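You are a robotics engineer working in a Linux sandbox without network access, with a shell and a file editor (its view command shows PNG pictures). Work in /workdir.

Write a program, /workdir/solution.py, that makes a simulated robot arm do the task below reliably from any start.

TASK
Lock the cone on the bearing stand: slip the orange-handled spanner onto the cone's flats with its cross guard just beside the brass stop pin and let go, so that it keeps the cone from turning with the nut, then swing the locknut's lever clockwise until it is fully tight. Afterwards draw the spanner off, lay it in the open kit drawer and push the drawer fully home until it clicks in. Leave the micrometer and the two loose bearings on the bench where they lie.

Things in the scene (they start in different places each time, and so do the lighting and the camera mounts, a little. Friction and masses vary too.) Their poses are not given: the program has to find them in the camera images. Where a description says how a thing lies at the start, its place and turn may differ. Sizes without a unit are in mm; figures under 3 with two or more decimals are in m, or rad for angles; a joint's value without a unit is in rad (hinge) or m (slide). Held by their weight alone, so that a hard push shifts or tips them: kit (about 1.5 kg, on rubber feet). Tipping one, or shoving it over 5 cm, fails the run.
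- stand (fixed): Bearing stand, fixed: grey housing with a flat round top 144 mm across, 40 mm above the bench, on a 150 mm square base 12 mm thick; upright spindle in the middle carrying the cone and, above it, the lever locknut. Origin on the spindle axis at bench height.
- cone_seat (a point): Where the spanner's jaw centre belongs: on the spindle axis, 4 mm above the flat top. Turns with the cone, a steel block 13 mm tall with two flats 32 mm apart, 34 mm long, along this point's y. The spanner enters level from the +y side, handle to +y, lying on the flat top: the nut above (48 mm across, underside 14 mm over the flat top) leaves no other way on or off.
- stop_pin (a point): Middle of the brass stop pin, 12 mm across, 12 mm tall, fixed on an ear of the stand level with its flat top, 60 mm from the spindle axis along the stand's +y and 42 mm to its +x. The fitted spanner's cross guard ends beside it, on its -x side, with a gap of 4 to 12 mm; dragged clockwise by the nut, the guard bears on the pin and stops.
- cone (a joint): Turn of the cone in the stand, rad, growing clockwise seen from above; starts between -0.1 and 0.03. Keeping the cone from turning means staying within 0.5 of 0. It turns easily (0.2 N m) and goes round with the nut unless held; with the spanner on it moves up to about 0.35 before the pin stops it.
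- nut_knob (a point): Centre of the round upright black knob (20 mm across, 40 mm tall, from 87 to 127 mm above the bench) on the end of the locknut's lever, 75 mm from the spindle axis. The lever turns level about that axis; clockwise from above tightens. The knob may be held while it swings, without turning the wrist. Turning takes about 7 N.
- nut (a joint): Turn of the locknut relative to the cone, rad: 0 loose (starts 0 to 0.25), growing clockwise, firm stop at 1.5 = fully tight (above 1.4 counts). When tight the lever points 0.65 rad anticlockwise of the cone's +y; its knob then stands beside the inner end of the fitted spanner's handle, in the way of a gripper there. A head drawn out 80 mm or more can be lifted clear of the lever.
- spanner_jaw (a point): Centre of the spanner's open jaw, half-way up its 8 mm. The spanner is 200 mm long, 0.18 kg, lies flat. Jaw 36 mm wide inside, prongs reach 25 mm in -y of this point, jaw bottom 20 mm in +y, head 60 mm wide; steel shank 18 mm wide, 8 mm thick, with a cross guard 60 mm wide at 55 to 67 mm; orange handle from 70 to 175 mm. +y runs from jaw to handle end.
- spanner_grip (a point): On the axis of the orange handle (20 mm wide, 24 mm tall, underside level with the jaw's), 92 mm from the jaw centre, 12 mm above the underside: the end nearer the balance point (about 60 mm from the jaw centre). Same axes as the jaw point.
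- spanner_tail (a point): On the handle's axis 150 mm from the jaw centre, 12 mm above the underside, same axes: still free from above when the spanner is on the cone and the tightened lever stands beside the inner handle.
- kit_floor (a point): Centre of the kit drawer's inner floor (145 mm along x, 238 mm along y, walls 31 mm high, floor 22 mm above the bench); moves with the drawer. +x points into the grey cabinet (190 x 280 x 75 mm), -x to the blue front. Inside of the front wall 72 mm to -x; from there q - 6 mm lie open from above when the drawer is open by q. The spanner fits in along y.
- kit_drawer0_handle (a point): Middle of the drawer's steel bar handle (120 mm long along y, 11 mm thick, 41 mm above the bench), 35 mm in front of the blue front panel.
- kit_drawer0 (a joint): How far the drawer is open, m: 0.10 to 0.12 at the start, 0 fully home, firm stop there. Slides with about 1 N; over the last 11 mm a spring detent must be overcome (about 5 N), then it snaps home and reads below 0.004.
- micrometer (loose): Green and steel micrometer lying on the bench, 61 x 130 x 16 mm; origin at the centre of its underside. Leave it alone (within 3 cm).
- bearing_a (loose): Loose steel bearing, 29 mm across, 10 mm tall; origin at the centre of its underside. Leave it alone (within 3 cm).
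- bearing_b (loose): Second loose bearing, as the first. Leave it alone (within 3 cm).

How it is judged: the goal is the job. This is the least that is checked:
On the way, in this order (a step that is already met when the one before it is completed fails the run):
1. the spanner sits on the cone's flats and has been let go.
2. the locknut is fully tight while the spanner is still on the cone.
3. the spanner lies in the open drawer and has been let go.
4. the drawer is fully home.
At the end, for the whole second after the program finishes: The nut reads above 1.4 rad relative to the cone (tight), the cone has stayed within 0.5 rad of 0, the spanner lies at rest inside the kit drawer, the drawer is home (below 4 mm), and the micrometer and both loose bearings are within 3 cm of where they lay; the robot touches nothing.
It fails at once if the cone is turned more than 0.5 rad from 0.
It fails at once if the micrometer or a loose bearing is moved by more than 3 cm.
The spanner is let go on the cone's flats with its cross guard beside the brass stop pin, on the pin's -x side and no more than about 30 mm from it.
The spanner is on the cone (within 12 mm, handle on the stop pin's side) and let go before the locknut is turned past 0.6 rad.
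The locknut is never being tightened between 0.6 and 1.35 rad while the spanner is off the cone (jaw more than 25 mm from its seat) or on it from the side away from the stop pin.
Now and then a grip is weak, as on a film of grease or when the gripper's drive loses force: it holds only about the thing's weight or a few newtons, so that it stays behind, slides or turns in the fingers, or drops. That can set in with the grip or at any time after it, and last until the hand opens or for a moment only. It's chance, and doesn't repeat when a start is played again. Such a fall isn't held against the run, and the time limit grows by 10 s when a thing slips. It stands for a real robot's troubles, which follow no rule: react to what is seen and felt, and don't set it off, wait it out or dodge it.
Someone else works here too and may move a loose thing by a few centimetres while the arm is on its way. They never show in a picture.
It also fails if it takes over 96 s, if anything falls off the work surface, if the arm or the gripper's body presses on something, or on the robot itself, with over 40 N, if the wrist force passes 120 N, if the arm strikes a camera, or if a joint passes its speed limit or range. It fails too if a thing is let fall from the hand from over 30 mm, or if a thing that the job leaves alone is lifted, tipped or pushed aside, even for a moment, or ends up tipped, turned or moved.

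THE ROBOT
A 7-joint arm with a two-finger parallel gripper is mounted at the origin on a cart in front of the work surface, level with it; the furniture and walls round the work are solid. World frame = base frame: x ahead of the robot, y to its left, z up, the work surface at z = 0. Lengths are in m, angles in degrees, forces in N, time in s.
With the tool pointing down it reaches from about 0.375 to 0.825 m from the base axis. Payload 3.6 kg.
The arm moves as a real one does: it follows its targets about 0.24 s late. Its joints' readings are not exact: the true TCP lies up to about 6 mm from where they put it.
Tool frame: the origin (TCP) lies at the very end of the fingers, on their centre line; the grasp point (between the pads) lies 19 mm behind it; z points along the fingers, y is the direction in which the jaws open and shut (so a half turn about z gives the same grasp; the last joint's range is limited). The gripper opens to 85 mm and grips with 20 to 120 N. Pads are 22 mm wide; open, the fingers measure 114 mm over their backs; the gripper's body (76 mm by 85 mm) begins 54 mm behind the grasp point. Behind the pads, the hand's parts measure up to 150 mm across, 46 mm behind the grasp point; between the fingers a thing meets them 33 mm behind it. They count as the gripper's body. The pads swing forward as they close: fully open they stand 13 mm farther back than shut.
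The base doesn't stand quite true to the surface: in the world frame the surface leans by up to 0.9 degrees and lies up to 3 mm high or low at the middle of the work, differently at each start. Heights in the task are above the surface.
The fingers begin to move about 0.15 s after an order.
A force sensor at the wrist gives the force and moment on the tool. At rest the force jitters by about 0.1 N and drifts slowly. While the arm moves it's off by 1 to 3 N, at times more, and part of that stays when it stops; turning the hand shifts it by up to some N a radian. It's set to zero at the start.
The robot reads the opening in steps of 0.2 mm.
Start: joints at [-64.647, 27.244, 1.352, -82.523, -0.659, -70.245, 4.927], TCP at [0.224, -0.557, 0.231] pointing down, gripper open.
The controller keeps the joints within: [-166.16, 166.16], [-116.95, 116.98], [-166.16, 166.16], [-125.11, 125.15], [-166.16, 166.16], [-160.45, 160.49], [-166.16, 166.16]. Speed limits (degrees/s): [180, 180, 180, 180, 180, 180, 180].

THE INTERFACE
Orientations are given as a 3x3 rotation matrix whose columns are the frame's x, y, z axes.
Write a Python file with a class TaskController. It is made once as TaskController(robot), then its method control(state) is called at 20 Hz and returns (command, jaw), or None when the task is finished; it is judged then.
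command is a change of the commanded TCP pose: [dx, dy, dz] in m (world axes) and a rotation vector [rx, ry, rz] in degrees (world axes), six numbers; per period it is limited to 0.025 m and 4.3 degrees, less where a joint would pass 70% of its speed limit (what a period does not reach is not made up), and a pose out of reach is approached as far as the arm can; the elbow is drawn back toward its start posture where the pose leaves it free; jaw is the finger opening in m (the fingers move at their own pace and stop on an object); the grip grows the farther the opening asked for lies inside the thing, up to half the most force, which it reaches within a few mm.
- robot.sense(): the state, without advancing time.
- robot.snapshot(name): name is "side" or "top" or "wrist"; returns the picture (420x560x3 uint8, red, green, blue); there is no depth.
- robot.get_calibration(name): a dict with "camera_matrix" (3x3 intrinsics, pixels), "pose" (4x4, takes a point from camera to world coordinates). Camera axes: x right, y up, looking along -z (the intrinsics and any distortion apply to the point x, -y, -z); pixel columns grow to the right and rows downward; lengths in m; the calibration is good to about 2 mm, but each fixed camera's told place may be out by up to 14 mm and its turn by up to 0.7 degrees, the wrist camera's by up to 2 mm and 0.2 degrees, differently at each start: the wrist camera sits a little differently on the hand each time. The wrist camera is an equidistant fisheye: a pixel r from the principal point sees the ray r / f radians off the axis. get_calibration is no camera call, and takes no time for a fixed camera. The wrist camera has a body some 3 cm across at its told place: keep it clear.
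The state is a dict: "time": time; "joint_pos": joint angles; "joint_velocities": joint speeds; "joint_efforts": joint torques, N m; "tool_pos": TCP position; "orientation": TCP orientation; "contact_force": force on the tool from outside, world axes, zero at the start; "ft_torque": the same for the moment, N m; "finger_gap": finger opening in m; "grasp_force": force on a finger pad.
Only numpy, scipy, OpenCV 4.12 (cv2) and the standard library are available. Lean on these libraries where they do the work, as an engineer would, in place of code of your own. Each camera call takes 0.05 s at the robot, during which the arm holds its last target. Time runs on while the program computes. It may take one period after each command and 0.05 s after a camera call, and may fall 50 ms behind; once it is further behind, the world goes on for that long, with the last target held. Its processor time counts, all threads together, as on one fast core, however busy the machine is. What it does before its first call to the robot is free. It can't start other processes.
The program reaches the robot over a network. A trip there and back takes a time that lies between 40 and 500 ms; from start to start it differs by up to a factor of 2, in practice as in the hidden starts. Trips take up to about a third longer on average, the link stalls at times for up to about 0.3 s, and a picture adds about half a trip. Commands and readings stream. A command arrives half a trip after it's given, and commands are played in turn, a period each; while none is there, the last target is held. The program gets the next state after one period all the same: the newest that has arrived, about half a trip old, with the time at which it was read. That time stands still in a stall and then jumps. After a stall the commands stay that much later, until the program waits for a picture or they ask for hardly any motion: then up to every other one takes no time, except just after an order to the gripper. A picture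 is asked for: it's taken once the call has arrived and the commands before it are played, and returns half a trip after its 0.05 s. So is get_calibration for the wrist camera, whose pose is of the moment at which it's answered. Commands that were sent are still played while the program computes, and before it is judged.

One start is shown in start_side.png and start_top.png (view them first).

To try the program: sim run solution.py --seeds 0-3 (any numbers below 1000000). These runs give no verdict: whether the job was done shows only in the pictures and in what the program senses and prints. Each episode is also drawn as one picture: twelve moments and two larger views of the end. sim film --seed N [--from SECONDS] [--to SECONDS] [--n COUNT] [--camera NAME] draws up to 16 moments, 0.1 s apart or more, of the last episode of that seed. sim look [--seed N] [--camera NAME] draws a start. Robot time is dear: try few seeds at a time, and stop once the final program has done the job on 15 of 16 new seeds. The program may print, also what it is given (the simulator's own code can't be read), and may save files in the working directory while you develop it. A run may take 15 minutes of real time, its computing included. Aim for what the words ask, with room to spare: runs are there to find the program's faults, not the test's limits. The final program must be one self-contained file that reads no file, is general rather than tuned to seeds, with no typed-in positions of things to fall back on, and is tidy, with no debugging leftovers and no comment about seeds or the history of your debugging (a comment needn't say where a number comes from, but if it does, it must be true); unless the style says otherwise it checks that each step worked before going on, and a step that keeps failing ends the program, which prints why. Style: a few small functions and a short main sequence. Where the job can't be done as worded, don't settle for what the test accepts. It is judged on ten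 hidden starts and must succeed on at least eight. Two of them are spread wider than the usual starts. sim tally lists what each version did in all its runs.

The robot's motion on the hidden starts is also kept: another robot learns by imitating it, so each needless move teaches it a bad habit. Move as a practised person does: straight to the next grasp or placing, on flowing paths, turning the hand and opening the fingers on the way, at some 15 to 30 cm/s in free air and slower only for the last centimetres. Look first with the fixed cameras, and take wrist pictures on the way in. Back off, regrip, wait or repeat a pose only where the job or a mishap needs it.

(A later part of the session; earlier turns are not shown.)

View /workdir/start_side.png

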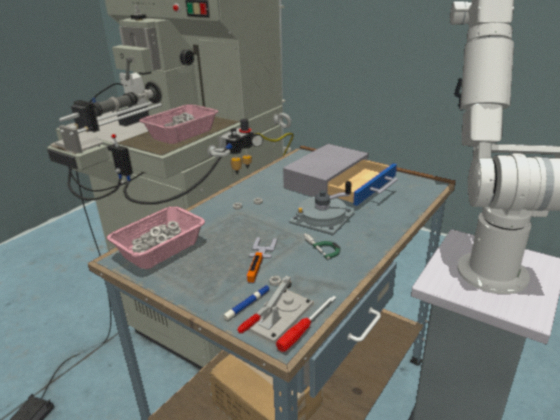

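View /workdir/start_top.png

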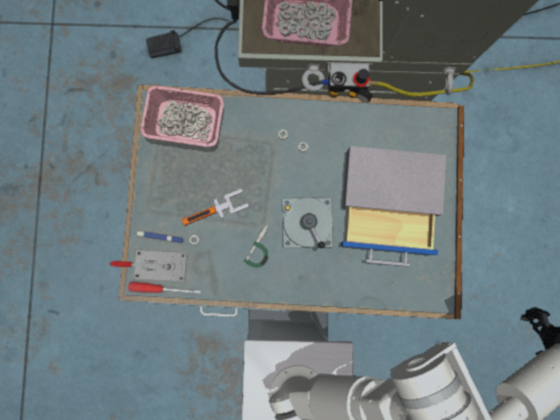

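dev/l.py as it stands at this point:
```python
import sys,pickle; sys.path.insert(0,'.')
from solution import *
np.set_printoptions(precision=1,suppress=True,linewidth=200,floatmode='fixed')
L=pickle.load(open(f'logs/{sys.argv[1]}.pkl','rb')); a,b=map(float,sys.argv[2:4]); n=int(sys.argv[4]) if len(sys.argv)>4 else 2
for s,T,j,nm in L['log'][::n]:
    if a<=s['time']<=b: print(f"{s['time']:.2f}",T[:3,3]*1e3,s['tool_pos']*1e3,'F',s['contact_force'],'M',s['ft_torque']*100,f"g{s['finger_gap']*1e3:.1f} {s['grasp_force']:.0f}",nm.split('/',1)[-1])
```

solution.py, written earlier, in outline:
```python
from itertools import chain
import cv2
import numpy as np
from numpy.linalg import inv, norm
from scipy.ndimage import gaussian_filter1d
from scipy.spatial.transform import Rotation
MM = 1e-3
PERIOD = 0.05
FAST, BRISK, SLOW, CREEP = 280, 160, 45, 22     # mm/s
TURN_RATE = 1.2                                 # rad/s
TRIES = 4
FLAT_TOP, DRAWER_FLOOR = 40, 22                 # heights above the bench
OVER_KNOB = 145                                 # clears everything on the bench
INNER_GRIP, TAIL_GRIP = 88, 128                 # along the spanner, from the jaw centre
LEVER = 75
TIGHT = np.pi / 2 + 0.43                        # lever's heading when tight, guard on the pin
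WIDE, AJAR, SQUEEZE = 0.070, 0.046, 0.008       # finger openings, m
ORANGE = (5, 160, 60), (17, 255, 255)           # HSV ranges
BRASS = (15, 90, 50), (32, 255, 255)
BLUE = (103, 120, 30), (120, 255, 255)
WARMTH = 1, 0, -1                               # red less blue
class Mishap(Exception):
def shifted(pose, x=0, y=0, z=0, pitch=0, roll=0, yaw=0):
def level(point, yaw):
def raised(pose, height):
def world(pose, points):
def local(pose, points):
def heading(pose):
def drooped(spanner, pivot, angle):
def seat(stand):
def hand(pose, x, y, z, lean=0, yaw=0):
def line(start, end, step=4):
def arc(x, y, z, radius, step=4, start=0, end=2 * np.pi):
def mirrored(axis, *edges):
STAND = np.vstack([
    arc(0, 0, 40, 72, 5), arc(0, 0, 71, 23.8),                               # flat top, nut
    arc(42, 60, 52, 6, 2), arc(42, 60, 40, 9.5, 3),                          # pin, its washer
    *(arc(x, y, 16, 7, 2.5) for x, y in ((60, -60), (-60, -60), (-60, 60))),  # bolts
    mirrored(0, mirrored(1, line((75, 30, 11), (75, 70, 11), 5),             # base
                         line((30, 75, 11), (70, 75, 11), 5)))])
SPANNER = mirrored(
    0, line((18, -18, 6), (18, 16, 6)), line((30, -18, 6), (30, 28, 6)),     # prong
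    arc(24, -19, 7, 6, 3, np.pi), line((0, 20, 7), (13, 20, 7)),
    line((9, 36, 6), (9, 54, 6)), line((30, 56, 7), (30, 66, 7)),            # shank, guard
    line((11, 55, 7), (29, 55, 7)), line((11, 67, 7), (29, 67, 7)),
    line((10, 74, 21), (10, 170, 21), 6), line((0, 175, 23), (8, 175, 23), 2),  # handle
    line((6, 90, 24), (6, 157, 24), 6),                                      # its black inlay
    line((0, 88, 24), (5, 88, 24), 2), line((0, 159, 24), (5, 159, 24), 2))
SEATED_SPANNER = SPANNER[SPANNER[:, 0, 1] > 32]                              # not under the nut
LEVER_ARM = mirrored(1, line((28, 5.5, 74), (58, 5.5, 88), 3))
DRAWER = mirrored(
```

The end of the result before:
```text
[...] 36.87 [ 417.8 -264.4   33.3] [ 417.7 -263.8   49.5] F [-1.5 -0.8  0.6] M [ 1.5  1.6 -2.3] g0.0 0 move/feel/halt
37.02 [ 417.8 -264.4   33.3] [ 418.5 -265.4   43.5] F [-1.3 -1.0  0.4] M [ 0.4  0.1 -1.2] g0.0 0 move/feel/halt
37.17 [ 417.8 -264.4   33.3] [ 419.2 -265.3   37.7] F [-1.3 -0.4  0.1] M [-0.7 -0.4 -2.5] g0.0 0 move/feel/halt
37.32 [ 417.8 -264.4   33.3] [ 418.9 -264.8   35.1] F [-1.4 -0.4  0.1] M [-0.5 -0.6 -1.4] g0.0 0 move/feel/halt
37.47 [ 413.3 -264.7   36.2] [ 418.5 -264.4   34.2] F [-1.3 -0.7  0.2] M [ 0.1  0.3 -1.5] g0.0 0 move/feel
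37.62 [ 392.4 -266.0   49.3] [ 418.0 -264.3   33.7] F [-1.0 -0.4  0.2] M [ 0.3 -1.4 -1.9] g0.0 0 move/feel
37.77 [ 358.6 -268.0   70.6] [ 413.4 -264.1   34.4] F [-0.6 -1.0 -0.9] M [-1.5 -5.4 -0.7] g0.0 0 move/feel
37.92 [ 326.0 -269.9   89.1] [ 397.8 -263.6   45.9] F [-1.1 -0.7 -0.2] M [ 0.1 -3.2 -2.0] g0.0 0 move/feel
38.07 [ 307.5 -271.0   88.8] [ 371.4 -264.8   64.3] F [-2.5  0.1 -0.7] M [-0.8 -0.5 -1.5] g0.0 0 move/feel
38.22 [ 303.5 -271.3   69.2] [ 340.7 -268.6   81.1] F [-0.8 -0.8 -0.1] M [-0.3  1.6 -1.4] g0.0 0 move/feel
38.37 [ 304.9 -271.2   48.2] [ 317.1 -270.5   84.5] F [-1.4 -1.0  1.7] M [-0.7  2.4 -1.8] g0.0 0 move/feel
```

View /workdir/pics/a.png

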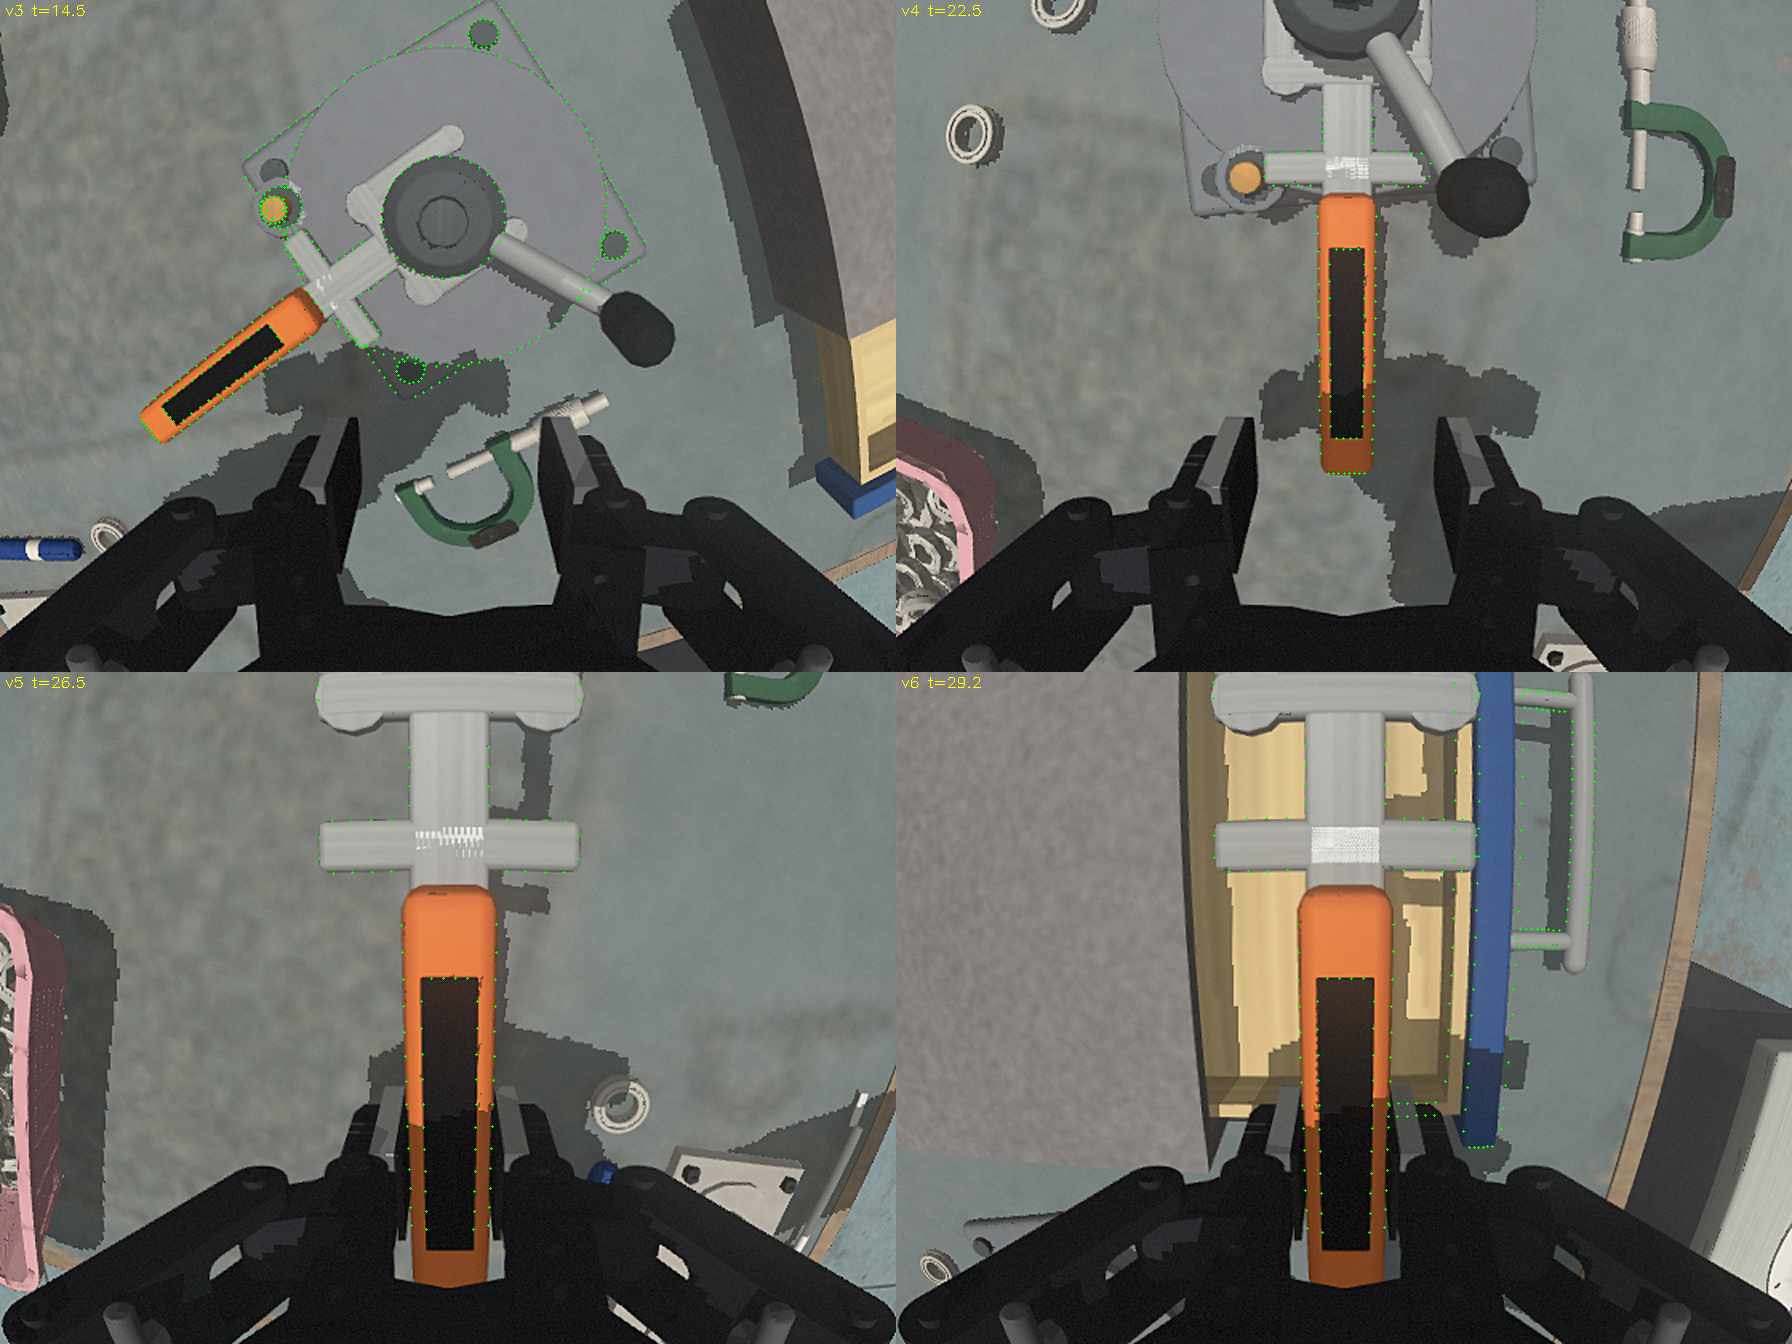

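```bash
cd /workdir; cat > dev/t7.py <<'E'
import sys,pickle,time,glob; sys.path.insert(0,'.')
from solution import *
np.set_printoptions(precision=1,suppress=True,linewidth=200)
_f=lambda T: f"{T[:3,3]*1e3} {np.degrees(Rotation.from_matrix(T[:3,:3]).as_rotvec())}"
rim = STAND[(STAND[:, 0, 1] > 30) & (np.abs(STAND[:, 0, 0]) > 33)]
for fn in sorted(glob.glob('logs/*.pkl')):
    L=pickle.load(open(fn,'rb')); print(fn)
    for f in L['fits']:
        if len(f[3]) in(102,109):
            t,im,K,P,H=L['views'][f[0]]; v=View(im,K,P,True)
            s,p=fit(v,f[2],rim,(1,1,3,0,0,0)); s2,p2=fit(v,f[2],rim,(1,1,3,0,0,1)); print('  rim',round(f[4],2),round(s,2),_f(inv(f[1])@p),round(s2,2),_f(inv(f[1])@p2))
    t,im,K,P,H=L['views'][0]; v=View(im,K,P,True); f=[f for f in L['fits'] if f[0]==0][0]
    s,p=fit(v,f[2],STAND,(1,1,2,1.5,1.5,.5)); print('  6dof',round(f[4],2),round(s,2),_f(inv(f[2])@p))
# focal: scale-based height of the same stand from different distances, and parallax
E
OMP_NUM_THREADS=1 python3 dev/t7.py;  python3 dev/l.py 575_45 10 12.6 2; python3 dev/l.py 533_-34 26 29.5 2; sim film --seed 3 --from 10.8 --to 12 --n 4 --camera wrist
```

```text
logs/533_-34.pkl
  rim 0.67 0.69 [-2.5 -1.1 -0.3] [-0. -0.  0.] 0.7 [-3.1 -0.4  0. ] [ 0.  -0.  -0.6]
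  rim 0.66 0.67 [-2.7 -1.  -0.3] [-0. -0.  0.] 0.69 [-3.  -0.4  0.4] [-0.  -0.  -0.5]
  rim 0.67 0.68 [-2.7 -1.  -0.7] [-0. -0.  0.] 0.69 [-3.1 -0.6 -0.1] [-0.   0.  -0.6]
  6dof 0.62 0.65 [ 0.7 -0.8  2.5] [-0.2 -1.4 -0.1]
logs/564_11.pkl
  rim 0.58 0.64 [-2.3 -1.9  2.9] [-0. -0. -0.] 0.69 [-2.6 -1.6  2.4] [-0.   0.  -0.7]
  rim 0.57 0.64 [-2.2 -1.7  2.3] [-0. -0. -0.] 0.68 [-2.6 -1.2  2.5] [-0.   0.  -0.5]
  rim 0.56 0.64 [-2.2 -1.6  2.2] [-0. -0. -0.] 0.67 [-2.7 -1.2  2.4] [-0.   0.  -0.6]
  rim 0.57 0.63 [-2.2 -1.7  2.9] [-0. -0. -0.] 0.67 [-2.7 -1.2  2.3] [-0.   0.  -0.6]
  6dof 0.61 0.64 [0.3 0.1 0.5] [ 0.8 -0.7 -0.1]
logs/575_45.pkl
  rim 0.59 0.61 [-2.2 -1.4 -1.1] [ 0. -0. -0.] 0.61 [-1.9 -1.3 -0.6] [0.  0.  0.3]
  6dof 0.58 0.59 [-0.1  0.   1.2] [ 0.4 -0.   0.1]
logs/578_45.pkl
  rim 0.56 0.61 [-1.6 -0.1 -0.5] [-0.  0. -0.] 0.61 [-1.5 -0.3 -0.4] [ 0.  -0.   0.1]
  6dof 0.59 0.59 [-0.   0.1  1. ] [ 0.3 -0.1  0. ]
logs/579_79.pkl
  rim 0.65 0.67 [-2.2 -0.7 -0.1] [-0. -0.  0.] 0.68 [-2.3 -0.7 -0.1] [-0.   0.  -0.1]
  6dof 0.65 0.67 [ 0.3  0.2 -0.1] [ 0.3 -0.8  0.1]
10.02 [530.4 189.2  63.5] [531.5 190.2  74.2] F [-0.5  0.1 -1.7] M [ 5.6  1.8 -1.2] g18.6 62 move/feel
10.12 [530.5 187.4  55.7] [531.9 190.2  73.4] F [-0.4 -0.2 -1.2] M [ 5.3  3.0 -0.0] g18.6 62 move/feel
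10.22 [531.1 184.8  50.0] [532.9 190.2  71.2] F [-0.0 -0.5 -1.1] M [ 5.5  2.6 -0.6] g18.6 62 move/feel
10.32 [532.1 181.1  47.6] [534.7 190.1  67.0] F [ 0.3 -0.4 -0.9] M [ 6.2  1.1 -0.5] g18.6 62 move/feel
10.42 [533.3 176.9  47.0] [534.7 188.7  60.6] F [-0.5 -0.0 -1.7] M [ 5.5  2.8 -0.5] g18.6 62 move/feel
10.52 [534.7 172.6  46.9] [533.7 186.6  54.9] F [-0.1 -0.3 -1.9] M [ 6.2  3.8 -0.4] g18.6 62 move/feel
10.62 [536.0 168.3  46.8] [533.9 183.7  51.3] F [ 0.2  0.0 -2.0] M [ 6.8  2.7 -0.4] g18.6 62 move/feel
10.72 [537.3 164.0  46.6] [534.8 179.6  49.4] F [-0.5 -0.3 -1.3] M [5.4 2.4 0.3] g18.6 62 move/feel
10.82 [538.7 159.6  46.5] [536.0 175.2  48.5] F [-0.6  0.6 -1.6] M [ 5.9  0.3 -0.3] g18.6 62 move/feel
10.92 [540.2 154.8  46.4] [537.2 170.6  48.0] F [-0.1  0.4 -1.4] M [ 5.6  1.2 -0.2] g18.6 62 move/feel
11.02 [541.8 149.6  46.2] [538.4 166.1  47.6] F [-0.3  0.1 -1.4] M [ 5.2  2.4 -0.4] g18.6 62 move/feel
11.12 [543.5 144.0  46.1] [539.4 161.5  47.2] F [-0.2  0.0 -1.5] M [ 6.3  1.7 -0.9] g18.6 62 move/feel
11.22 [545.3 138.5  46.0] [540.5 156.6  46.8] F [-0.4  0.2 -1.3] M [5.8 1.2 0.4] g18.6 62 move/feel
11.32 [546.7 133.8  45.9] [541.6 151.4  46.4] F [-0.2  1.1 -1.2] M [ 6.2  2.1 -0.1] g18.6 62 move/feel
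11.42 [547.7 130.8  45.9] [542.9 145.9  46.2] F [-0.2  0.2 -1.2] M [4.0 1.2 0.3] g18.6 62 move/feel
11.52 [548.0 129.7  45.9] [545.0 140.8  46.3] F [-0.0 -0.4 -1.7] M [ 5.0  1.3 -0.6] g18.6 62 move/feel
11.62 [548.1 129.5  45.9] [547.0 136.3  46.4] F [-0.9 -0.3 -1.8] M [ 4.3  1.3 -0.5] g18.6 62 move/feel
11.72 [548.1 129.5  45.9] [548.5 132.6  46.4] F [-0.2 -0.6 -1.5] M [ 5.2  0.9 -1.3] g18.6 62 move/feel
11.82 [548.1 129.5  45.9] [549.6 129.8  46.5] F [-0.3 -0.1 -1.5] M [ 4.7  1.6 -0.2] g18.6 62 move/feel
11.92 [548.1 129.5  45.9] [550.1 128.2  46.5] F [-1.0  2.2 -1.1] M [47.4 14.4  2.4] g18.6 62 let_go/release
12.02 [548.1 129.5  45.9] [550.0 128.6  46.6] F [ 0.2 -0.4 -1.6] M [ 5.5  1.4 -0.5] g18.6 62 let_go/release
12.12 [548.1 129.5  45.9] [549.7 129.6  46.6] F [-0.1 -0.1 -1.6] M [4.9 2.0 0.3] g18.6 62 let_go/release
12.22 [548.1 129.5  45.9] [549.9 129.8  46.8] F [ 0.1 -0.1  0.4] M [ 0.1 -0.6  0.1] g28.2 0 let_go/release
12.32 [548.1 129.5  47.0] [549.9 129.6  46.8] F [-0.3 -0.1  0.3] M [ 0.3  0.4 -0.4] g43.1 0 inspect_stand/move/feel
12.42 [548.1 129.5  52.2] [549.9 129.4  46.7] F [-0.3 -0.3  0.4] M [ 1.2 -0.2 -0.7] g46.0 0 inspect_stand/move/feel
12.52 [548.0 129.5  63.0] [549.8 129.3  46.8] F [-0.5  0.1  0.7] M [-0.0 -0.5 -0.5] g46.0 0 inspect_stand/move/feel
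26.05 [516.7 108.4  44.3] [519.0 115.2  64.4] F [-0.0 -0.7 -2.1] M [4.0 1.3 0.6] g18.6 62 move/feel
26.15 [517.1 104.3  43.3] [519.9 114.9  59.3] F [ 0.9  0.2 -1.5] M [ 5.6 -0.1  0.5] g18.6 62 move/feel
26.25 [517.6  99.8  43.1] [518.9 113.4  53.1] F [ 0.1 -0.5 -1.8] M [5.1 2.0 0.5] g18.6 62 move/feel
26.35 [518.0  95.3  43.0] [518.3 111.5  48.6] F [ 0.1 -0.4 -2.0] M [5.5 2.5 0.4] g18.6 62 move/feel
26.45 [518.5  90.8  42.9] [518.1 109.1  46.0] F [ 0.2 -0.1 -2.0] M [5.5 2.0 0.4] g18.6 62 move/feel
26.55 [518.9  86.3  42.7] [518.3 106.1  44.9] F [-0.1 -0.2  0.3] M [-9.1 -4.2  0.7] g18.6 62 move/feel
26.65 [519.4  81.5  42.6] [518.6 103.0  44.4] F [-0.7  1.4  1.6] M [-7.4 -5.0  0.9] g18.6 62 move/feel
26.75 [520.0  76.2  42.5] [519.4  97.0  44.1] F [-0.1  0.3  2.7] M [-21.9 -12.3   2.0] g18.6 62 move/feel
26.85 [520.6  70.5  42.4] [520.1  91.5  43.9] F [-0.1  0.9  4.7] M [-19.4 -16.1   3.1] g18.6 62 move/feel
26.95 [521.1  64.7  42.3] [520.8  86.2  43.8] F [-0.2  1.4  5.9] M [-16.1 -18.1   2.8] g18.6 63 move/feel
27.05 [521.7  59.3  42.2] [521.2  83.1  43.7] F [-2.8 10.8 10.3] M [145.6  19.0 -33.3] g18.6 63 move/feel
27.15 [521.5  68.4  42.7] [520.9  81.4  43.5] F [-5.7 18.0 14.7] M [263.0  59.2 -71.1] g18.6 64 move/feel/halt
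27.25 [521.3  76.7  43.2] [519.8  77.7  43.2] F [-9.8 24.9 15.8] M [396.9 138.5 -88.2] g18.6 65 move/feel/halt
27.35 [521.2  81.5  43.5] [519.7  77.6  43.2] F [-9.3 25.8 18.3] M [409.0 125.7 -96.1] g18.6 66 move/feel/halt
27.45 [521.2  82.5  43.6] [519.6  77.6  43.2] F [-6.9 20.9 15.3] M [320.2  82.1 -89.1] g18.6 65 move/feel/halt
27.55 [521.2  82.7  43.6] [519.2  77.9  43.4] F [-4.3 10.5 11.2] M [135.5  33.7 -58.4] g18.6 64 find_spanner/move/feel
27.65 [520.9  84.0  43.9] [519.0  78.3  43.4] F [-2.5  2.8  8.8] M [ 10.3  11.7 -35.5] g18.6 63 find_spanner/move/feel
27.75 [520.3  88.0  44.6] [519.0  78.7  43.4] F [-1.8 -0.7  7.5] M [-50.9   2.5 -23.1] g18.6 63 find_spanner/move/feel
27.85 [519.1  95.7  45.7] [519.1  78.9  43.4] F [-1.7 -1.2  7.1] M [-54.9   4.5 -16.2] g18.6 63 find_spanner/move/feel
27.95 [517.5 107.2  46.6] [519.3  78.9  43.6] F [-1.3 -1.2  6.0] M [-51.0   3.0  -9.3] g18.6 63 find_spanner/move/feel
28.05 [515.5 121.5  47.2] [519.6  79.3  43.9] F [-0.1 -2.9  2.1] M [-55.6 -12.2  -4.3] g18.6 62 find_spanner/move/feel
28.15 [513.6 136.2  49.2] [519.1  87.3  44.3] F [ 0.6 -1.3 -0.2] M [-34.8  -7.6  -0.8] g18.6 62 find_spanner/move/feel
28.25 [513.8 135.3  50.7] [518.9  99.0  45.2] F [ 0.1 -1.7 -2.3] M [-7.0 -0.2 -0.3] g18.6 62 find_spanner/move/feel/halt
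28.35 [515.8 121.4  48.6] [517.4 112.7  46.3] F [-0.5 -0.8 -1.0] M [3.0 1.7 0.4] g18.6 62 find_spanner/move/feel/halt
28.45 [517.8 107.1  46.4] [515.6 126.8  47.8] F [ 0.6  0.1 -2.0] M [4.9 0.6 0.0] g18.6 62 find_spanner/move/feel/halt
28.55 [518.8 100.0  45.3] [514.1 134.9  48.4] F [ 0.2  0.8 -2.1] M [14.7  1.2  0.1] g18.6 62 find_spanner/move/feel/halt
28.65 [518.9  99.0  45.2] [515.4 128.8  48.5] F [-0.5 -0.2 -2.4] M [10.9  5.9  0.1] g18.6 62 find_spanner/move/feel/halt
28.75 [518.9  99.0  45.2] [518.7 118.3  48.6] F [ 0.8 -0.4 -1.9] M [4.2 1.4 1.4] g18.6 62 find_spanner/move/feel/halt
28.85 [518.9  99.0  45.2] [520.7 107.3  48.1] F [-0.4 -0.9 -1.9] M [ 2.9  2.1 -0.1] g18.6 62 find_spanner/move/feel/halt
28.95 [518.9  99.0  45.2] [521.2  99.1  47.8] F [ 0.1 -2.7 -1.3] M [-11.7   2.4   0.4] g18.6 62 find_spanner/move/feel/halt
29.05 [518.9  99.2  45.2] [520.9 100.1  47.0] F [ 0.1 -0.3 -1.7] M [5.8 1.5 0.4] g18.6 62 find_spanner/move/feel
29.15 [518.5 102.0  45.4] [520.5 100.2  46.4] F [-0.2 -0.2 -1.9] M [3.6 2.7 0.0] g18.6 62 find_spanner/move/feel
29.25 [517.3 109.9  46.0] [520.3  99.6  46.0] F [-0.2 -0.2 -1.7] M [ 2.9  2.8 -0.2] g18.6 62 find_spanner/move/feel
29.35 [515.4 122.9  47.1] [520.2  99.1  45.8] F [-0.1 -0.7 -1.7] M [3.6 2.5 0.6] g18.6 62 find_spanner/move/feel
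29.45 [513.4 137.2  50.2] [519.8 100.4  45.8] F [ 0.6 -0.8 -1.3] M [ 0.1 -0.4  0.6] g18.6 62 find_spanner/move/feel
picture: /workdir/pics/part_0_3.png
```

```bash
cd /workdir; cat > dev/t8.py <<'E'
import sys,pickle,time,glob; sys.path.insert(0,'.')
from solution import *
np.set_printoptions(precision=1,suppress=True,linewidth=200,floatmode='fixed')
for fn in sorted(glob.glob('logs/*.pkl')):
    L=pickle.load(open(fn,'rb')); ts=np.array([l[0]['time'] for l in L['log']]); print(fn)
    o=[]
    for t,im,K,P,H in L['views'][1:6]:
        i=np.searchsorted(ts,t-.06)-2; o.append((H[:3,3]-L['log'][i][1][:3,3])*1e3)
    print(*o)
L=pickle.load(open('logs/533_-34.pkl','rb'))
for s,T,j,nm in L['log']:
    if 8.5<s['time']<11.6: print(f"{s['time']:.2f}",T[:3,3]*1e3,s['tool_pos']*1e3,np.array2string(s['joint_pos'],precision=2),s['joint_efforts'][:5], np.array2string(np.degrees(Rotation.from_matrix(s['orientation']@T[:3,:3].T).as_rotvec()),precision=2))
E
python3 dev/t8.py
```

```text
logs/533_-34.pkl
[ 0.6 -1.1  0.1] [-1.7  1.1 -0.9] [1.2 0.6 0.2] [0.2 0.1 0.8] [-1.2 -0.8 -0.8]
logs/564_11.pkl
[ 0.4  0.3 -0.1] [-0.1  0.7  0.2] [-0.3 -0.1 -1.1] [ 0.3 -0.1  1.2] [ 0.1 -0.2 -0.0]
logs/575_45.pkl
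[ 0.3  0.1 -0.0] [-1.8  0.8 -1.0] [1.2 0.7 1.2] [ 1.1 -0.0  0.2] [ -1.3  -0.3 -10.4]
logs/578_45.pkl
[ 0.1 -0.0  0.2] [ 0.1  0.1 -0.2] [-0.3  1.2 -0.1] [-0.0 -0.8  0.0] [ 0.0 -0.1  0.0]
logs/579_79.pkl
[ 0.0 -0.0  0.0] [ 0.1 -0.0  0.0] [-0.3  0.8 -0.1] [-0.1 -0.8  0.0] [ 0.2  1.4 -0.3]
8.53 [565.5 188.8  79.9] [612.5 267.9  45.9] [ 26.03  44.45   2.49 -81.53  -2.08 -53.93 142.42] [ -2.8 -60.3  -0.2   5.8  -1.7] [  0.15  -0.03 -14.38]
8.57 [557.9 177.3  82.3] [608.5 265.0  52.5] [ 25.84  43.47   2.65 -82.35  -2.12 -54.04 141.16] [ -9.3 -60.3  -2.6   6.3  -2.0] [  0.21  -0.05 -15.52]
8.62 [550.3 165.8  84.7] [603.8 258.5  58.0] [ 25.39  42.43   2.83 -83.46  -2.20 -54.04 139.66] [ -5.0 -60.3  -1.1   6.4  -1.8] [  0.19   0.01 -16.65]
8.68 [542.9 154.6  86.9] [598.8 249.4  62.8] [ 24.78  41.33   2.97 -84.83  -2.32 -53.84 137.75] [ -2.9 -59.4   0.1   6.8  -1.6] [  0.12   0.04 -17.43]
8.72 [536.0 144.1  88.4] [593.3 240.0  66.9] [ 24.11  40.19   3.15 -86.37  -2.43 -53.44 135.45] [ -3.0 -58.3  -0.0   6.8  -1.6] [  0.11   0.03 -17.73]
8.78 [529.9 134.8  88.7] [587.1 230.0  70.6] [ 23.37  39.01   3.36 -88.04  -2.55 -52.96 132.92] [ -3.0 -57.3   0.1   6.9  -1.6] [  0.11   0.03 -17.56]
8.82 [525.0 127.4  87.6] [580.6 219.4  73.8] [ 22.57  37.82   3.58 -89.79  -2.66 -52.42 130.31] [ -2.8 -56.2   0.2   7.1  -1.7] [  0.11   0.03 -16.98]
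8.88 [521.5 122.1  85.1] [573.8 208.5  76.8] [ 21.72  36.62   3.79 -91.57  -2.78 -51.85 127.59] [ -2.5 -55.2   0.4   7.1  -1.7] [  0.10   0.03 -15.90]
8.93 [519.3 118.8  81.5] [566.8 197.3  79.6] [ 20.84  35.42   4.02 -93.35  -2.88 -51.27 124.78] [ -2.5 -53.8   0.6   7.2  -1.6] [  0.10   0.03 -14.34]
8.97 [518.2 117.1  77.7] [559.7 186.0  82.2] [ 19.91  34.25   4.23 -95.10  -2.98 -50.70 121.92] [ -2.5 -52.1   0.6   7.1  -1.6] [  0.10   0.02 -12.46]
9.03 [517.7 116.4  74.5] [552.9 174.7  84.4] [ 18.97  33.14   4.43 -96.78  -3.06 -50.12 119.09] [ -2.4 -50.1   0.8   7.1  -1.6] [  0.10   0.01 -10.42]
9.07 [517.6 116.3  72.1] [546.5 163.6  86.1] [ 18.01  32.13   4.60 -98.36  -3.13 -49.54 116.38] [ -2.4 -48.2   0.9   7.3  -1.5] [ 0.10 -0.01 -8.43]
9.12 [517.6 116.3  70.8] [540.8 152.7  86.9] [ 17.05  31.27   4.74 -99.81  -3.18 -48.95 113.87] [ -2.4 -46.5   0.9   7.2  -1.5] [ 0.09 -0.03 -6.68]
9.18 [517.6 116.3  70.2] [535.9 142.1  86.7] [  16.19   30.61    4.74 -101.08   -3.23  -48.35  111.67] [  1.2 -46.9   2.3   6.9  -1.6] [ 0.04 -0.04 -5.25]
9.22 [517.6 116.3  70.1] [531.0 133.0  85.7] [  15.63   30.14    4.58 -102.17   -3.28  -47.85  109.84] [  0.2 -44.9   2.6   7.2  -1.2] [-0.13  0.02 -4.03]
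9.28 [517.6 116.3  70.1] [526.5 127.7  83.7] [  15.21   29.86    4.61 -103.07   -3.29  -47.38  108.52] [ -1.1 -46.0   1.3   7.9  -1.3] [-0.18  0.17 -3.07]
9.32 [517.6 116.3  70.1] [523.6 125.3  81.3] [  14.93   29.74    4.73 -103.75   -3.29  -46.80  107.40] [ -0.7 -46.6  -0.7   7.3  -1.2] [-0.11  0.18 -2.10]
9.38 [517.6 116.3  70.1] [521.5 124.8  78.8] [  14.81   29.73    4.84 -104.27   -3.29  -46.27  106.54] [ -2.6 -46.1  -3.4   7.0  -0.9] [-0.02  0.17 -1.24]
9.43 [517.6 116.3  70.1] [520.2 124.0  76.9] [  14.80   29.72    4.80 -104.66   -3.28  -45.78  105.88] [ -2.5 -40.8  -3.8   6.8  -0.3] [ 0.02  0.07 -0.62]
9.47 [517.6 116.3  70.1] [519.6 123.0  75.6] [  14.80   29.72    4.69 -104.94   -3.27  -45.38  105.41] [ -2.7 -36.2  -3.8   6.9   0.2] [ 0.02 -0.04 -0.23]
9.53 [517.6 116.3  70.1] [519.5 122.0  74.7] [  14.80   29.72    4.56 -105.12   -3.20  -45.06  105.07] [ -1.8 -31.6  -3.8   6.7   0.2] [ 0.06 -0.17 -0.05]
9.57 [517.6 116.3  70.1] [519.6 121.1  74.1] [  14.80   29.72    4.42 -105.24   -3.12  -44.81  104.81] [ -0.1 -27.3  -3.7   6.4   0.1] [ 0.10 -0.28  0.04]
9.62 [517.6 116.3  70.1] [519.3 120.0  73.8] [  14.80   29.73    4.28 -105.32   -3.03  -44.71  104.61] [  2.1 -25.4  -3.7   6.5   0.1] [ 0.10 -0.30  0.06]
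9.68 [517.6 116.3  70.1] [519.1 119.0  73.2] [  14.80   29.77    4.15 -105.36   -2.94  -44.64  104.46] [  2.7 -26.4  -3.7   6.4   0.2] [ 0.09 -0.27  0.04]
9.72 [517.6 116.3  70.1] [518.8 118.0  72.5] [  14.80   29.84    4.02 -105.39   -2.85  -44.60  104.33] [  2.7 -26.6  -3.6   6.4   0.1] [ 0.08 -0.22 -0.01]
9.78 [517.6 116.3  70.1] [518.7 117.1  71.9] [  14.81   29.90    3.89 -105.39   -2.77  -44.57  104.22] [  2.7 -26.8  -3.7   6.4   0.2] [ 0.07 -0.17 -0.07]
9.82 [517.6 116.3  70.1] [518.5 116.4  71.4] [  14.85   29.96    3.75 -105.39   -2.69  -44.56  104.12] [  4.0 -26.9  -2.9   6.6   0.2] [ 0.04 -0.13 -0.11]
9.88 [517.6 116.3  70.1] [518.1 116.5  71.0] [  14.95   30.01    3.64 -105.39   -2.60  -44.55  104.03] [  2.7 -26.8  -3.8   7.2   0.2] [ 0.04 -0.08 -0.07]
9.93 [517.6 116.3  70.1] [517.7 116.8  70.6] [  15.06   30.06    3.54 -105.39   -2.51  -44.54  103.95] [  2.6 -26.8  -3.9   7.8   0.1] [ 0.03 -0.03 -0.03]
9.97 [516.0 117.3  69.0] [517.4 116.9  70.2] [  15.17   30.10    3.42 -105.39   -2.43  -44.54  103.87] [  2.7 -26.8  -3.9   8.7   0.2] [ 0.04 -0.14 -0.09]
10.25 [516.0 117.2  68.5] [515.8 117.4  69.1] [  15.69   30.25    2.85 -105.39   -2.03  -44.54  103.50] [  2.6 -26.7  -3.9  15.6   0.1] [-0.01  0.02  0.02]
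10.30 [516.0 117.1  67.3] [515.8 117.5  69.1] [  15.74   30.26    2.79 -105.37   -1.99  -44.54  103.46] [  2.6 -27.0  -4.0  15.2   0.2] [-0.00  0.02  0.04]
10.35 [516.0 116.7  65.3] [516.1 117.6  69.2] [  15.78   30.27    2.74 -105.33   -1.95  -44.54  103.43] [  2.6 -26.7  -4.0  15.1   0.1] [ 0.01 -0.02  0.07]
10.40 [516.1 116.3  62.4] [516.4 117.7  69.3] [  15.82   30.28    2.70 -105.29   -1.92  -44.54  103.40] [  2.7 -26.6  -4.1  15.0   0.1] [ 0.01 -0.04  0.11]
10.45 [516.1 115.6  58.9] [516.6 117.8  69.4] [  15.85   30.29    2.65 -105.26   -1.89  -44.54  103.37] [  2.7 -26.3  -4.1  15.0   0.2] [ 0.02 -0.06  0.15]
10.50 [516.2 114.7  55.1] [516.6 117.7  69.2] [  15.90   30.33    2.58 -105.24   -1.84  -44.54  103.33] [  2.6 -26.2  -3.9  14.7   0.1] [ 0.02 -0.05  0.20]
10.55 [516.3 113.6  51.6] [516.8 117.7  68.7] [  15.94   30.39    2.51 -105.23   -1.80  -44.47  103.28] [  2.4 -26.0  -4.0  14.7   0.2] [ 0.02 -0.07  0.23]
10.60 [516.5 112.2  48.8] [517.1 117.6  67.8] [  15.99   30.49    2.42 -105.23   -1.74  -44.33  103.23] [  2.4 -25.7  -4.1  13.6   0.1] [ 0.03 -0.10  0.26]
10.65 [516.6 110.5  46.9] [517.6 117.5  66.5] [  16.03   30.63    2.33 -105.23   -1.69  -44.13  103.17] [  2.5 -25.9  -4.1  11.6   0.2] [ 0.05 -0.15  0.26]
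10.70 [516.8 108.6  45.7] [518.4 117.4  64.7] [  16.06   30.83    2.23 -105.23   -1.63  -43.85  103.10] [  2.4 -26.1  -4.2   8.6   0.1] [ 0.07 -0.22  0.25]
10.75 [517.0 106.5  45.2] [519.3 117.2  62.5] [  16.08   31.07    2.13 -105.23   -1.57  -43.53  103.02] [  2.5 -26.8  -4.2   5.7   0.1] [ 0.10 -0.30  0.22]
10.80 [517.3 104.3  45.0] [519.7 116.6  59.9] [  16.09   31.33    2.03 -105.30   -1.52  -43.17  102.93] [  2.0 -26.9  -4.3   5.6   0.2] [ 0.11 -0.32  0.20]
10.85 [517.5 102.0  44.9] [519.3 115.7  57.0] [  16.08   31.58    1.92 -105.43   -1.45  -42.84  102.81] [ -0.1 -27.7  -4.3   6.0   0.1] [ 0.09 -0.27  0.17]
10.90 [517.7  99.8  44.8] [518.9 114.8  54.3] [  16.08   31.82    1.82 -105.57   -1.39  -42.52  102.67] [ -2.6 -28.1  -4.2   6.1   0.2] [ 0.08 -0.22  0.18]
10.95 [517.9  97.6  44.8] [518.6 113.9  51.9] [  16.06   32.02    1.72 -105.68   -1.33  -42.24  102.50] [ -2.7 -28.3  -4.5   6.1   0.1] [ 0.07 -0.19  0.21]
11.00 [518.2  95.3  44.7] [518.4 112.8  50.1] [  16.03   32.18    1.63 -105.77   -1.26  -42.01  102.30] [ -2.7 -28.3  -4.4   5.9   0.2] [ 0.06 -0.16  0.25]
11.05 [518.4  93.1  44.6] [518.3 111.5  48.7] [  15.96   32.29    1.53 -105.85   -1.20  -41.83  102.07] [ -2.8 -28.3  -4.3   6.0   0.2] [ 0.06 -0.15  0.29]
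11.10 [518.6  90.9  44.5] [518.2 110.0  47.7] [  15.88   32.37    1.44 -105.91   -1.14  -41.70  101.82] [ -2.8 -28.1  -4.5   5.9   0.1] [ 0.05 -0.14  0.33]
11.15 [518.8  88.6  44.5] [518.3 108.4  47.0] [  15.77   32.43    1.36 -105.95   -1.08  -41.59  101.55] [ -2.8 -27.7  -4.3   5.6   0.1] [ 0.05 -0.14  0.37]
11.20 [519.1  86.3  44.4] [518.6 106.7  46.7] [  15.66   32.46    1.27 -105.98   -1.02  -41.52  101.28] [ -2.8 -27.0  -4.3   5.3   0.3] [ 0.04 -0.16  0.42]
11.25 [519.3  83.9  44.3] [518.8 105.0  46.4] [  15.51   32.48    1.21 -106.00   -0.95  -41.46  100.98] [ -5.1 -26.2  -5.6   5.2   0.1] [ 0.06 -0.17  0.47]
11.30 [519.6  81.4  44.3] [519.2 102.1  46.2] [  15.26   32.50    1.12 -106.02   -0.90  -41.41  100.63] [ -3.0 -26.1  -4.4   4.8   0.4] [ 0.05 -0.19  0.46]
11.35 [519.8  78.8  44.2] [519.5  99.1  46.0] [  15.01   32.51    1.03 -106.05   -0.84  -41.37  100.36] [ -2.8 -25.9  -4.2   4.8   0.4] [ 0.04 -0.19  0.36]
11.40 [520.1  76.0  44.2] [519.9  96.3  45.9] [  14.76   32.52    0.95 -106.07   -0.78  -41.34  100.08] [ -2.9 -25.7  -4.4   4.8   0.4] [ 0.04 -0.19  0.28]
11.45 [520.4  73.2  44.1] [520.2  93.6  45.8] [  14.52   32.53    0.88 -106.08   -0.72  -41.32   99.79] [ -3.0 -25.3  -4.3   4.5   0.5] [ 0.04 -0.19  0.22]
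11.50 [520.7  70.3  44.1] [520.5  91.0  45.7] [  14.28   32.54    0.81 -106.09   -0.66  -41.29   99.50] [ -3.3 -24.8  -4.5   4.2   0.4] [ 0.05 -0.19  0.17]
11.55 [521.0  67.4  44.0] [521.1  89.9  45.6] [  14.09   32.54    0.80 -106.08   -0.48  -41.21   99.44] [ -7.6 -23.6  -7.5   3.6  -0.8] [ 0.18 -0.25 -0.10]
```

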